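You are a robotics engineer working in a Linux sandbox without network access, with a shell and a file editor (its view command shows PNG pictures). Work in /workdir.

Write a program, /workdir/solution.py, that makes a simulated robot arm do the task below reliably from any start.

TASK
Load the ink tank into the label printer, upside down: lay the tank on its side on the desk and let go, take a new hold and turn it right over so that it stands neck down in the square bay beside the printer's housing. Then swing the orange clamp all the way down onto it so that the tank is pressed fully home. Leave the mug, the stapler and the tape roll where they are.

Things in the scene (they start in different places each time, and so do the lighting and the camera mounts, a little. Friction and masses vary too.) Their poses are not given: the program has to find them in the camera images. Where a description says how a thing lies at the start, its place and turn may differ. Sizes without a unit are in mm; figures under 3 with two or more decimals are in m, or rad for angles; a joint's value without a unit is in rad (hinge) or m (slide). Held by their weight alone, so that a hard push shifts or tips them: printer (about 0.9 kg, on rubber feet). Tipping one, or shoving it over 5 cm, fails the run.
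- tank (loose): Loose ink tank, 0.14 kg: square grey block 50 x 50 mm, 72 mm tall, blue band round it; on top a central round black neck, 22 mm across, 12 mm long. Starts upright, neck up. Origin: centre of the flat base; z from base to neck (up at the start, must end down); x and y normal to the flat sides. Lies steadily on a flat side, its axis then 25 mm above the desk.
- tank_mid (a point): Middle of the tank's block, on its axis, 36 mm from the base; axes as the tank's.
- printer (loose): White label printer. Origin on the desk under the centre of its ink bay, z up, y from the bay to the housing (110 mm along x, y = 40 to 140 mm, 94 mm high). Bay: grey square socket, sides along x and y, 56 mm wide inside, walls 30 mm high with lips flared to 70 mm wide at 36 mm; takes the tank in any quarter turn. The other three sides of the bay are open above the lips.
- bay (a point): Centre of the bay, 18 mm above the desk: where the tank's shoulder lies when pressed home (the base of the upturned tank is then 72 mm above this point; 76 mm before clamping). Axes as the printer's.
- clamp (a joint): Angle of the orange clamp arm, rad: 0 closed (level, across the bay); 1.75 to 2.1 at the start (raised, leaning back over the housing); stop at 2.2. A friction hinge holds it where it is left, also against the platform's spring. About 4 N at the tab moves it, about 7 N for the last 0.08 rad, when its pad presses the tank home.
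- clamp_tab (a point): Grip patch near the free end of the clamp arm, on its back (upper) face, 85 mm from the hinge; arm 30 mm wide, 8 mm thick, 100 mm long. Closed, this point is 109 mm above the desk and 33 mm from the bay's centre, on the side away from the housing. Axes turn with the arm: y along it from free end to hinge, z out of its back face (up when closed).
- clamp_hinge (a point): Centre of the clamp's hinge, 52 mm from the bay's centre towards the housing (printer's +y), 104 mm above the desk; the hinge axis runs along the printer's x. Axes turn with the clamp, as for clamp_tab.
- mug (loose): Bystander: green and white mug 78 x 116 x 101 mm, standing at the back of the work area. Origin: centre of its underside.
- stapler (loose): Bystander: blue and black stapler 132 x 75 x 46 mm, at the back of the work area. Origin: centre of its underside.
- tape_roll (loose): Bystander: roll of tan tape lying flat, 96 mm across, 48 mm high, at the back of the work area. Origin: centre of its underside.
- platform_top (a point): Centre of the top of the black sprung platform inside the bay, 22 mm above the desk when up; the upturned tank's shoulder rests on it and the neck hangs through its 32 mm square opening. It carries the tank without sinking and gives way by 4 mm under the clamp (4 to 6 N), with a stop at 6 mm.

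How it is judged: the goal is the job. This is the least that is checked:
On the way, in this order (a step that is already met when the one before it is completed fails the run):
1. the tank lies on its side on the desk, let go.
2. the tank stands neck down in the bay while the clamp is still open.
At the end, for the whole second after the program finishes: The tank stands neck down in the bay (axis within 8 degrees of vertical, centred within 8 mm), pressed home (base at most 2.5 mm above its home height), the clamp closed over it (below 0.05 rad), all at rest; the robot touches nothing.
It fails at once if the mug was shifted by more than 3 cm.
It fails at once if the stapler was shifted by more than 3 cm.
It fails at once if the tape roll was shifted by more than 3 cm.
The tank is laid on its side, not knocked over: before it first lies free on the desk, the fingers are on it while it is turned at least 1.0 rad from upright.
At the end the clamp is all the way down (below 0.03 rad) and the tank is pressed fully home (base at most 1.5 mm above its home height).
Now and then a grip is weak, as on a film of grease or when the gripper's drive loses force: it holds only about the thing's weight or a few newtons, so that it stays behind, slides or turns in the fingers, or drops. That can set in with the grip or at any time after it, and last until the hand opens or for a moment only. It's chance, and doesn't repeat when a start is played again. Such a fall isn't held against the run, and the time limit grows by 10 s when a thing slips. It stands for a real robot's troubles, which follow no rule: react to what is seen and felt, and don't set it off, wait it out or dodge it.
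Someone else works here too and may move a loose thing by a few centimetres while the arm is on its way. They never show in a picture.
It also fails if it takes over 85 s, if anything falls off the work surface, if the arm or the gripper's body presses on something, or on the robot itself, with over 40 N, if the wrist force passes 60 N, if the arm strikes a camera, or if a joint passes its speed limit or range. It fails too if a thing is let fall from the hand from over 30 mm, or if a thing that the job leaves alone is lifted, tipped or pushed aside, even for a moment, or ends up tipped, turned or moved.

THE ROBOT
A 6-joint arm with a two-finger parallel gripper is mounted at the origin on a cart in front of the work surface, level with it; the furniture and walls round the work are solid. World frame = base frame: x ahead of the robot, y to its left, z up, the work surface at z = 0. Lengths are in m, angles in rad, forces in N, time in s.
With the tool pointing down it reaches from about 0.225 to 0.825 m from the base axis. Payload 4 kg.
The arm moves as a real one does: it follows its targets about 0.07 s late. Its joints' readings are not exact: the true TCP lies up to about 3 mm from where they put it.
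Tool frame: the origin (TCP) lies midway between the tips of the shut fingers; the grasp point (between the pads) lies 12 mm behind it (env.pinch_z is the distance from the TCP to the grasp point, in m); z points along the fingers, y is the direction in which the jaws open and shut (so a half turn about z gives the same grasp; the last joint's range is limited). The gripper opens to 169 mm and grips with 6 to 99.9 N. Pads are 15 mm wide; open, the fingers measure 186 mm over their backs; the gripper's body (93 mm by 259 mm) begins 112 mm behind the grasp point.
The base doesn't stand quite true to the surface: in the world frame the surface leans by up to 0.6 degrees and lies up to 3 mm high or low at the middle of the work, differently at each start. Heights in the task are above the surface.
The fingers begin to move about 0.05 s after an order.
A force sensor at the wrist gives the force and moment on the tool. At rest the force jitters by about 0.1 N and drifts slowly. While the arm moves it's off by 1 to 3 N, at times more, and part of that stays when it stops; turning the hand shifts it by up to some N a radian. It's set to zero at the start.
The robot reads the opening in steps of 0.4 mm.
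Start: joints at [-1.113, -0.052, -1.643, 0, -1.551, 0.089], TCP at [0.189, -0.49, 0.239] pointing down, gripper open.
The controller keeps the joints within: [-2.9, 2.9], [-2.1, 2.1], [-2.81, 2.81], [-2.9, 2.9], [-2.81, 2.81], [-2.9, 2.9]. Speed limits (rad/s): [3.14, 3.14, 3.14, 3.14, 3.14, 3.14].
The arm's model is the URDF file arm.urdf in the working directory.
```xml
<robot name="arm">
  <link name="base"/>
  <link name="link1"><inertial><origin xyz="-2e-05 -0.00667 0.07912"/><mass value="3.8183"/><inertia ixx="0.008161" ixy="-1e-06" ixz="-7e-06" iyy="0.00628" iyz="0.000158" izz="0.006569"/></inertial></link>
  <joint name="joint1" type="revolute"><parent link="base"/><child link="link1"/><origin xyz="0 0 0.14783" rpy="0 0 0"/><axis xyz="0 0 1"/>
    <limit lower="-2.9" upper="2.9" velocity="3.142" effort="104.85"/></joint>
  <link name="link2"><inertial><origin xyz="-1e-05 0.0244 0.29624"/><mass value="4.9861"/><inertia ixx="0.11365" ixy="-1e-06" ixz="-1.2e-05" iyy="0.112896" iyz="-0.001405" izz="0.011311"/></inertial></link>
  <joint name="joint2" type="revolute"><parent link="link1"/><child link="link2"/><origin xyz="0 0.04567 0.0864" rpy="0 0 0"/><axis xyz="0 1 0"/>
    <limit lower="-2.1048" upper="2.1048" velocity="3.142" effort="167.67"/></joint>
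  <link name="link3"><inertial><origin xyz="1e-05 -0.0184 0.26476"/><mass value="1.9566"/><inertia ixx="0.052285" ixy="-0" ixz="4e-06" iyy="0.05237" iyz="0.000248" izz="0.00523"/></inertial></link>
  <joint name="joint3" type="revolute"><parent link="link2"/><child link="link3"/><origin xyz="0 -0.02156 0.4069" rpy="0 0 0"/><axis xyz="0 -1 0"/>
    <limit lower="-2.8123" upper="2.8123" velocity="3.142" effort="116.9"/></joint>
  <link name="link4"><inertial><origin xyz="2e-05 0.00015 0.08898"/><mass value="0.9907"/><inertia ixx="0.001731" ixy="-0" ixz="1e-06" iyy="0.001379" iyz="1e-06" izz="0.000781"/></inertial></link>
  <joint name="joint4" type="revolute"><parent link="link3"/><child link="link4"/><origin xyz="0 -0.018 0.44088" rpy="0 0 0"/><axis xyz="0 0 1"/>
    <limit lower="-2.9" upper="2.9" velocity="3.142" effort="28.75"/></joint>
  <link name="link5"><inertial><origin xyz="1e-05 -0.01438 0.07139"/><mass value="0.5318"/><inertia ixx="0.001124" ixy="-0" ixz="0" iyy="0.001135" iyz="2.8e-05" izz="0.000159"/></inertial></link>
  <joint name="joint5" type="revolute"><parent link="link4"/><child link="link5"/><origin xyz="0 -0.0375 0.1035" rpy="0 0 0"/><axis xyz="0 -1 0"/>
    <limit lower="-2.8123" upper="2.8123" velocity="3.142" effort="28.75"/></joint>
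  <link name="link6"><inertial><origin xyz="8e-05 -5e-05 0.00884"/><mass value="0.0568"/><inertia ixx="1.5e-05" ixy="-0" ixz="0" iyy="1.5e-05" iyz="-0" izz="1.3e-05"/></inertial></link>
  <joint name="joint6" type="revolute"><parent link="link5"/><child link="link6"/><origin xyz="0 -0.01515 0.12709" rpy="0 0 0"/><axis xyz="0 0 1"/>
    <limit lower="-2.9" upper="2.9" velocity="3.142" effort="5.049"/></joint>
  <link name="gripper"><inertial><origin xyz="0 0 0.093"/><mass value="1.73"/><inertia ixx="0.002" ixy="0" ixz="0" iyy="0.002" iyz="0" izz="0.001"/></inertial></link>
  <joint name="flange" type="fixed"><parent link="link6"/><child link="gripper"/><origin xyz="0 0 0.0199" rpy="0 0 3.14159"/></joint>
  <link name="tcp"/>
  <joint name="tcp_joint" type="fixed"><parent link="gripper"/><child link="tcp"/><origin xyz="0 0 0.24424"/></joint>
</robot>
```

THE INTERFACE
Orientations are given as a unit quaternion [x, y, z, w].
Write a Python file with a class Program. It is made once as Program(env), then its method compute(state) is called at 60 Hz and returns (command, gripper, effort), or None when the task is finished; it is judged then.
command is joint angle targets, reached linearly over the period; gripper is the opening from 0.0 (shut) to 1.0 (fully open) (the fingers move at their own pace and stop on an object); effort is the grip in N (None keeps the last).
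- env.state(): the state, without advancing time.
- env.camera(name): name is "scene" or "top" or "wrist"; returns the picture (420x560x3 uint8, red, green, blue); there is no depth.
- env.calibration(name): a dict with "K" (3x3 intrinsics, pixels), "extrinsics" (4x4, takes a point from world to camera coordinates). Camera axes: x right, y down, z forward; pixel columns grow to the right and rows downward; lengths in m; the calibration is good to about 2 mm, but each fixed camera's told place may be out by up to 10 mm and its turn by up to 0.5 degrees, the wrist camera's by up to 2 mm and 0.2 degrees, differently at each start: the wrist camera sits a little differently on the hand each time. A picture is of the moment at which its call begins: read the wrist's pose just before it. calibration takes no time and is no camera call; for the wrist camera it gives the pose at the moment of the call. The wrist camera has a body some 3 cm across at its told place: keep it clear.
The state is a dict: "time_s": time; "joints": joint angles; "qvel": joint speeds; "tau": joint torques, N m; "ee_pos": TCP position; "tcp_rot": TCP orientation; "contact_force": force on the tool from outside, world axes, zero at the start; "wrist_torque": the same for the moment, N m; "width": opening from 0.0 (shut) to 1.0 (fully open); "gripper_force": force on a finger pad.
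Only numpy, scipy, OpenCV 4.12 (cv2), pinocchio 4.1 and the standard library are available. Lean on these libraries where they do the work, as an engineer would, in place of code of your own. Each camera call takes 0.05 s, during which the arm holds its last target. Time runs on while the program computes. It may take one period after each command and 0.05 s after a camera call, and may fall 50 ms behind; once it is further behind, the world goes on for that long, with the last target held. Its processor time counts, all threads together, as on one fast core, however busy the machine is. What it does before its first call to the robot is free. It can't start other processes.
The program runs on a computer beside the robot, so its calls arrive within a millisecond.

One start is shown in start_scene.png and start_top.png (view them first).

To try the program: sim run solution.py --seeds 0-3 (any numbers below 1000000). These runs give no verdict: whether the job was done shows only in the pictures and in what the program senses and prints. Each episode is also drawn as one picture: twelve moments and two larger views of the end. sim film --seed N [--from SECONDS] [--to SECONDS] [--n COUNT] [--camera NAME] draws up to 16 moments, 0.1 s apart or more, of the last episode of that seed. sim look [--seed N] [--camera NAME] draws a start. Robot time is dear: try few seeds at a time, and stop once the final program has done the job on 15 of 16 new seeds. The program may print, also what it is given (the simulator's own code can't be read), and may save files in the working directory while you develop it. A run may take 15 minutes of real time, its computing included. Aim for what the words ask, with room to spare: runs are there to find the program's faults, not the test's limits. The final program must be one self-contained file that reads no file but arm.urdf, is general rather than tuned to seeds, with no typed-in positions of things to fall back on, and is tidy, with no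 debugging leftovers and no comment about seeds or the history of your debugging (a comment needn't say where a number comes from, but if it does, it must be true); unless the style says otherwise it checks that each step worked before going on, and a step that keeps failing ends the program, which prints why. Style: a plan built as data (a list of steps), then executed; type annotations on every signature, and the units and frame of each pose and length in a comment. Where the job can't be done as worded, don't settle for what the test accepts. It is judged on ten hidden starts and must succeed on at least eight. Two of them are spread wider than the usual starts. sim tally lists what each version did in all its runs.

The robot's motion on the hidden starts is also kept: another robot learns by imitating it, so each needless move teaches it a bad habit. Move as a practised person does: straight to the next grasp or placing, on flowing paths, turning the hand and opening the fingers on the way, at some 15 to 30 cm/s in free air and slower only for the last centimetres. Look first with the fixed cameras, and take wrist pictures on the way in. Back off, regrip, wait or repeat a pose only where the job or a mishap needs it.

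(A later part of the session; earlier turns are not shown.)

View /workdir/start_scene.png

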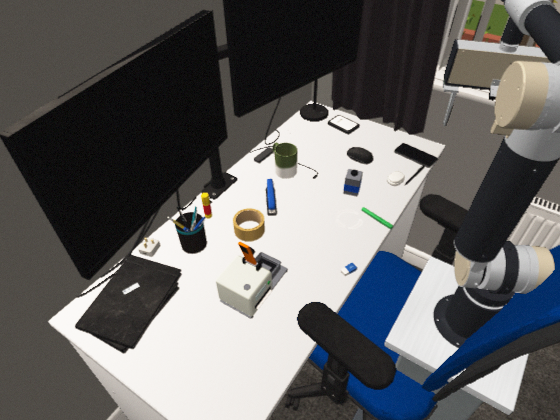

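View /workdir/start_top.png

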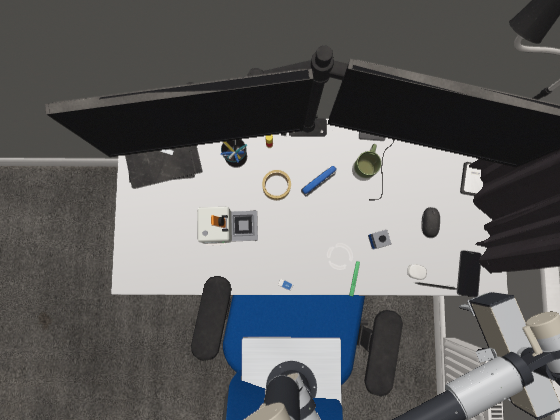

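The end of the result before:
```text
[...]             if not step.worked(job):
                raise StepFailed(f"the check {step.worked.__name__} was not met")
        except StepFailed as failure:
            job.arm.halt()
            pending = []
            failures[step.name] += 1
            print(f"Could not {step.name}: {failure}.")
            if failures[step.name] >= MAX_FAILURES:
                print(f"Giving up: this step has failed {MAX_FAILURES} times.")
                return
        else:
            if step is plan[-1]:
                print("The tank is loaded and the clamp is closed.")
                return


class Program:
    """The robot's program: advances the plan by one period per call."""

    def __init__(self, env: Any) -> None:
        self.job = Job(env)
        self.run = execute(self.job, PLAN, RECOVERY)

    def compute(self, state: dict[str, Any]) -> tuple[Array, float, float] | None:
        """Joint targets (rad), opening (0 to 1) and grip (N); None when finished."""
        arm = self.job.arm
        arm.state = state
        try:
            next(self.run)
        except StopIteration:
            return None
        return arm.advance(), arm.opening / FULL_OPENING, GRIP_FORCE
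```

```bash
cd /workdir; sed -n 280,395p dev/d_job.py; cat dev/e_log.py; cat dev/t9.py
```

```bash
cd /workdir; python dev/t9.py "[{0:(246,228),1:(927,205),2:(287,928),3:(1040,965)},{0:(271,322),1:(970,318),2:(272,1078),3:(952,1158)},{0:(262,265),1:(950,248),2:(285,990),3:(1000,1072)},{0:(408,146),1:(1122,104),2:(462,845),3:(1280,928)},{0:(470,374),2:(442,1120),3:(1112,1180)}]"; nproc
```

View /workdir/looks/182_scene.png

```text
        next_tilt = QUARTER + min(GRASP_TILTS[:5], key=self.entry_cost)
        options = []
        for pitch, flip, skew in product((QUARTER, -QUARTER, np.pi, 0), (0, np.pi), (0, -0.35, 0.35)):
            if abs(tilt_for(self.hold, pitch)) > MAX_TILT:
                continue
            heading = self.away() + flip + skew
            end = holding(self.hold, np.zeros(3), heading, pitch)
            end = shift((self.desk + SET_DOWN_GAP - tank_bottom(end @ self.hold)) * Z) @ end
            cost = 3 * (1 - np.sin(pitch) * np.cos(flip + skew)) if abs(pitch) == QUARTER else 10
            cost += 0.5 * abs(heading_of(end) - heading_of(here))
            for k, lift in product(nearest[np.isfinite(costs[nearest])], (0.05, 0.085, 0.13)):  # lift in m
                goal = shift(spots[k] * [1, 1, 0]) @ end
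                next_grasp = hand_pose(goal[:3, 3], heading, np.sin(pitch) * next_tilt)
                options.append(Option(cost + costs[k] + 15 * lift,
                                      partial(self.carry, lift, lift * Z, goal, (0.1, 0.9)), [next_grasp]))
        return options

    # Moving.

    def watch_grip(self) -> None:
        """Notice a held tank leaving the fingers."""
        if self.tank_held() and self.arm.width < TANK_WIDTH - 0.006:
            raise self.lose_tank("the tank has left the fingers")

    def travel(self, until: Callable[[], bool] | None = None) -> Action:
        """Follow the route until a condition is met or the hand is at rest, minding grip and bumps."""
        while self.arm.moving and not (until and until()):
            yield
            self.watch_grip()
            if np.linalg.norm(self.arm.steady_force(5)) > BUMP_FORCE:
                yield from self.recoil()
            if self.tank_held() and not self.slipped:
                firm = self.arm.state["gripper_force"] > GRIP_FORCE / 2
                if self.weak and (firm or self.arm.state["time_s"] > self.looked + 0.3):
                    self.see_hold(self.look("wrist"))
                self.weak |= not firm

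    def travel_to_within(self, remaining: float) -> Action:
        """Follow the route until less than remaining (m) is left of it."""
        yield from self.travel(lambda: self.arm.remaining() < remaining)

    def recoil(self) -> Action:
        """Draw back from a bump and fail the step."""
        push = self.arm.steady_force(5)
        self.arm.halt(self.arm.hand)
        yield from self.back_off(0.01 * push / np.linalg.norm(push) + 0.005 * Z)
        while self.arm.moving:
            yield
        if not self.tank_held():
            self.lost = True
        elif not self.slipped:
            self.see_hold(self.look("wrist"))
        raise StepFailed("the hand bumped into something")

    def aim(self, end: Pose) -> None:
        """Bend the route to a corrected end (world) at the printer, unless it is too late for that."""
        if distance(end, self.arm.end) > 0.018 and self.arm.remaining() < 0.1:
            raise StepFailed("the printer is not where it was aimed at")
        self.arm.retarget(end)

    def back_off(self, offset: Array) -> Action:
        """Start away by an offset (m, world); whatever follows flows on from this move."""
        self.arm.route.append(Waypoint(shift(offset) @ self.arm.guide, 1.5 * NEAR_SPEED))
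        while self.arm.route:
            yield

    def feel(self, limit: float) -> Action:
        """Follow the route until the upward force has risen by limit (N).

        Returns the extra force (N, world axes) at that moment, or None if the route ran out.
        """
        usual = self.arm.steady_force(24)
        while self.arm.moving:
            yield
            self.watch_grip()
            extra = self.arm.steady_force(2) - usual
            if extra[2] > limit or np.linalg.norm(extra[:2]) > limit + BUMP_FORCE / 2:
                target = self.arm.forward(self.arm.joints)
                target[2, 3] = self.arm.hand[2, 3]
                self.arm.halt(target)
                return extra
        return None

    def fingers(self, opening: float, enough: float = np.inf) -> Action:
        """Order an opening (m), and wait until the fingers stop or are wider than enough (m)."""
        self.arm.opening = opening
        widths: deque[float] = deque(maxlen=6)
        for tick in range(120):
            yield
            widths.append(self.arm.width)
            if widths[-1] > enough or (tick > 12 and np.ptp(widths) < 0.0005):
                return

    def release(self) -> Action:
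        """Let go of the tank."""
        self.hold = None
        yield from self.fingers(RELEASE_OPENING, TANK_WIDTH + 0.015)

    def pick(self, options: Callable[[], list[Option]], opening: float) -> Action:
        """Reach for the tank with an opening (m), aiming by wrist pictures on the way in, and grip it."""
        self.start(self.choose(options(), self.solids(), opening))
        self.arm.opening = opening
        for remaining in (0.16, 0.075):  # m
            if self.arm.remaining() < 1.2 * remaining:
                continue
            yield from self.travel_to_within(remaining)
            before = self.tank
            self.see_tank(needed=remaining < STAND_OFF)
            if distance(before, self.tank) < 0.008 + 0.1 * remaining and angle(before, self.tank) < 0.25:
                self.arm.retarget(self.tank @ relative(before, self.arm.end))
            elif remaining > STAND_OFF:
                self.arm.route.clear()
                self.start(self.choose(options(), self.solids(), opening))
            else:
                raise StepFailed("the tank has been moved")
        yield from self.travel_to_within(0.004)

# ---- development wrapper
import pickle, time, os
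np.set_printoptions(precision=4,suppress=True,linewidth=170)
LOG={'pics':[],'ticks':[]};CUR={}
def now(): return CUR['env'].state()['time_s']
def fmt(p): return f"{(p[:3,3]*1000).round(1)} rpy{np.degrees(pin.rpy.matrixToRpy(p[:3,:3].copy())).round(1)}"
def wrap(cls,name,show):
    f=getattr(cls,name)
    def g(self,*a,**k):
        t=time.process_time();r=f(self,*a,**k);dt=time.process_time()-t
        LOG.setdefault('text',[]).append(f"{now():6.2f} {name} {dt*1000:.0f}ms {show(self,r,a)}");return r
    setattr(cls,name,g)
_fit=View.fit
def fit2(self,*a,**k):
    r=_fit(self,*a,**k);CUR.setdefault('sc',[]).append(round(float(r.score),2));return r
View.fit=fit2
wrap(View,'track',lambda s,r,a:f"{'tank' if a[0] is TANK else 'printer'} {r.score:.2f} {fmt(r.pose)} d={((r.pose-a[1])[:3,3]*1000).round(1)}")
for n in ('find_tank','find_leaning_tank'): wrap(View,n,lambda s,r,a:f"{r.score:.2f} {fmt(r.pose)}")
wrap(Job,'see_hold',lambda s,r,a:f"{CUR['sc']} {(s.hold[:3,3]*1000).round(1)} g={-np.degrees(tilt_for(s.hold,0)):.1f} F={s.arm.state['gripper_force']:.1f}")
wrap(Job,'see_clamp',lambda s,r,a:f"{CUR['sc'][-1:]} {s.clamp:.3f}")
def _ch(s,r,a):
    if not r: return 'none'
    pr=union(hand_shape(.06),HAND_ENVELOPE).edges(0.04)[0];P=np.vstack([apply(w.pose,pr) for w in r[::-2]]);e=r[-1].pose
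    return f"{(e[:3,3]*1000).round()} head {np.degrees(heading_of(e)):.0f} tilt {np.degrees(np.arcsin(e[2,0])):.0f} lean {np.degrees(np.arcsin(e[2,1])):.0f} gaps clutter {s.clutter.gap(P).min():.3f} furn {FURNITURE.gap(P).min():.3f} prn {a[1][0].gap(P).min():.3f}"
wrap(Job,'choose',_ch)
wrap(Arm,'halt',lambda s,r,a:f"{fmt(s.hand)} F={s.force.round(1)}")
_look=Job.look
class Env:
    def __init__(s,e): s.e=e
    def __getattr__(s,n): return getattr(s.e,n)
    def camera(s,n): CUR['img']=s.e.camera(n);return CUR['img']
    def calibration(s,n): CUR['cal']=s.e.calibration(n);return CUR['cal']
def look2(self,n):
    v=_look(self,n);CUR['sc']=[]
    LOG['pics'].append(dict(n=n,img=CUR['img'],cal=CUR['cal'],st=self.arm.state,hand=self.arm.hand,**{k:getattr(self,k,None) for k in('tank','hold','printer','clamp','scene_error')}));return v
Job.look=look2
_print=print
def print(*a): LOG.setdefault('text',[]).append(f"{now():6.2f} >>> {a[0]}");_print(f"{now():6.2f}",*a)
_P=Program
class Program(_P):
    def __init__(s,env): CUR['env']=env;LOG.update(pics=[],ticks=[],text=[]);super().__init__(Env(env))
    def mishap(s,st,r): return r
    def compute(s,st):
        try: r=super().compute(st)
        except Exception:
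            import traceback;print(traceback.format_exc());r=None
        if r is not None:
            r=s.mishap(st,r)
            LOG['ticks'].append(np.r_[st['time_s'],st['ee_pos'],st['contact_force'],st['width']*.169,st['gripper_force'],r[1]*.169,st['joints'],r[0],s.job.hold is not None])
        if r is None:
            nm='data/r_%d'%(LOG['pics'][0]['cal']['extrinsics'][0][3]*1e8%1e5)
            pickle.dump(LOG,open(nm+'.pkl','wb'));open(nm+'.txt','w').write('\n'.join(LOG['text'])+'\n')
            T=np.array(LOG['ticks']).reshape(-1,23);w=T[(T[:,22]>0)&(T[:,8]<20),0]
            _print(nm,'halts',[l.split()[0] for l in LOG['text'] if ' halt ' in l],'weak grip',w[[0,-1]] if len(w) else None)
        return r
exec(open('dev/u.py').read())
Q=pickle.load(open('data/p1.pkl','rb'));I=[]
for i in (3,4,5,6):
    v=View(*Q[i]['wrist'],TANK);c=v.pixels(np.array([.745,.18,.1]));w=200;S=700;J=draw(v,[],c,w,S);k=S/w
    for z,col in ((0,(0,255,0)),(.1,(0,0,255)),(.15,(255,0,255))):
        a=np.linspace(0,6.3,40)
        for p in v.pixels(np.c_[.745+.042*np.cos(a),.18+.042*np.sin(a),z+0*a]): cv2.circle(J,tuple(((p-c)*k+S/2).astype(int).tolist()),1,col,-1)
    I.append(J)
sheet(I,2)
if len(sys.argv)>1:
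  for pts in eval(sys.argv[1]):
    A=0;B=0
    for n,(x,y) in pts.items():
        v=View(*Q[3+n]['wrist'],TANK);c=v.pixels(np.array([.745,.18,.1]));p=(np.array([x%700,y%700])-350)/3.5+c;r=np.linalg.solve(v.projection[:,:3],[*p,1]);r/=np.linalg.norm(r);P=np.eye(3)-np.outer(r,r);A=A+P;B=B+P@v.eye
    print(np.linalg.solve(A,B))
```

```text
[0.7241 0.2205 0.119 ]
[0.6989 0.1677 0.1294]
[0.7111 0.1943 0.1277]
[0.7744 0.2272 0.1371]
[0.7531 0.144  0.1219]
4
```

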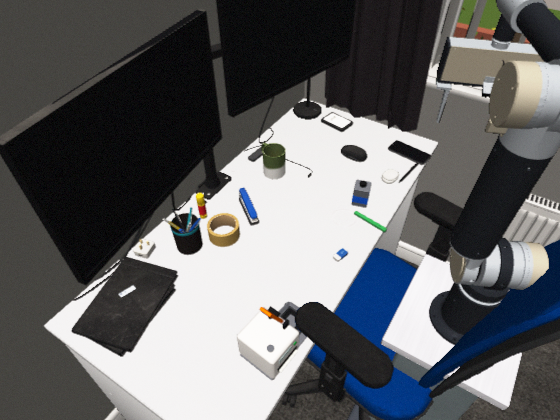

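```bash
cd /workdir; python - <<E
import cv2,numpy as np
I=[]
for k in (182,165,184):
    a=cv2.imread(f'looks/{k}_top.png');b=cv2.imread(f'looks/{k}_scene.png')
    I.append(np.vstack([a,cv2.resize(b[240:420,200:440],(560,420),interpolation=cv2.INTER_CUBIC)]))
cv2.imwrite('pics/m.png',np.hstack(I))
E
```

View /workdir/pics/m.png

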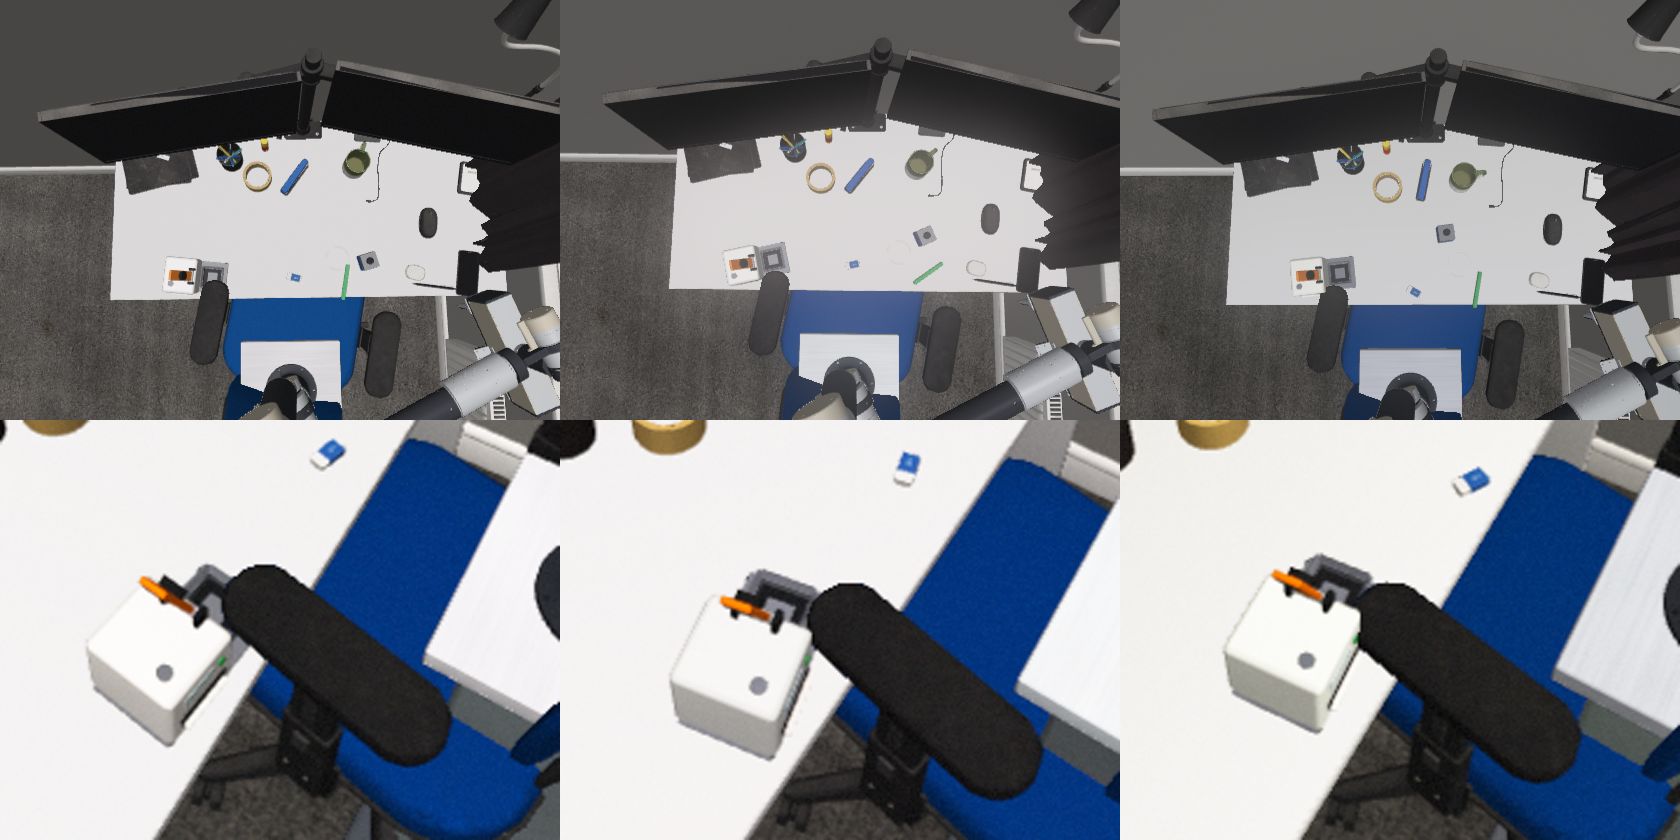

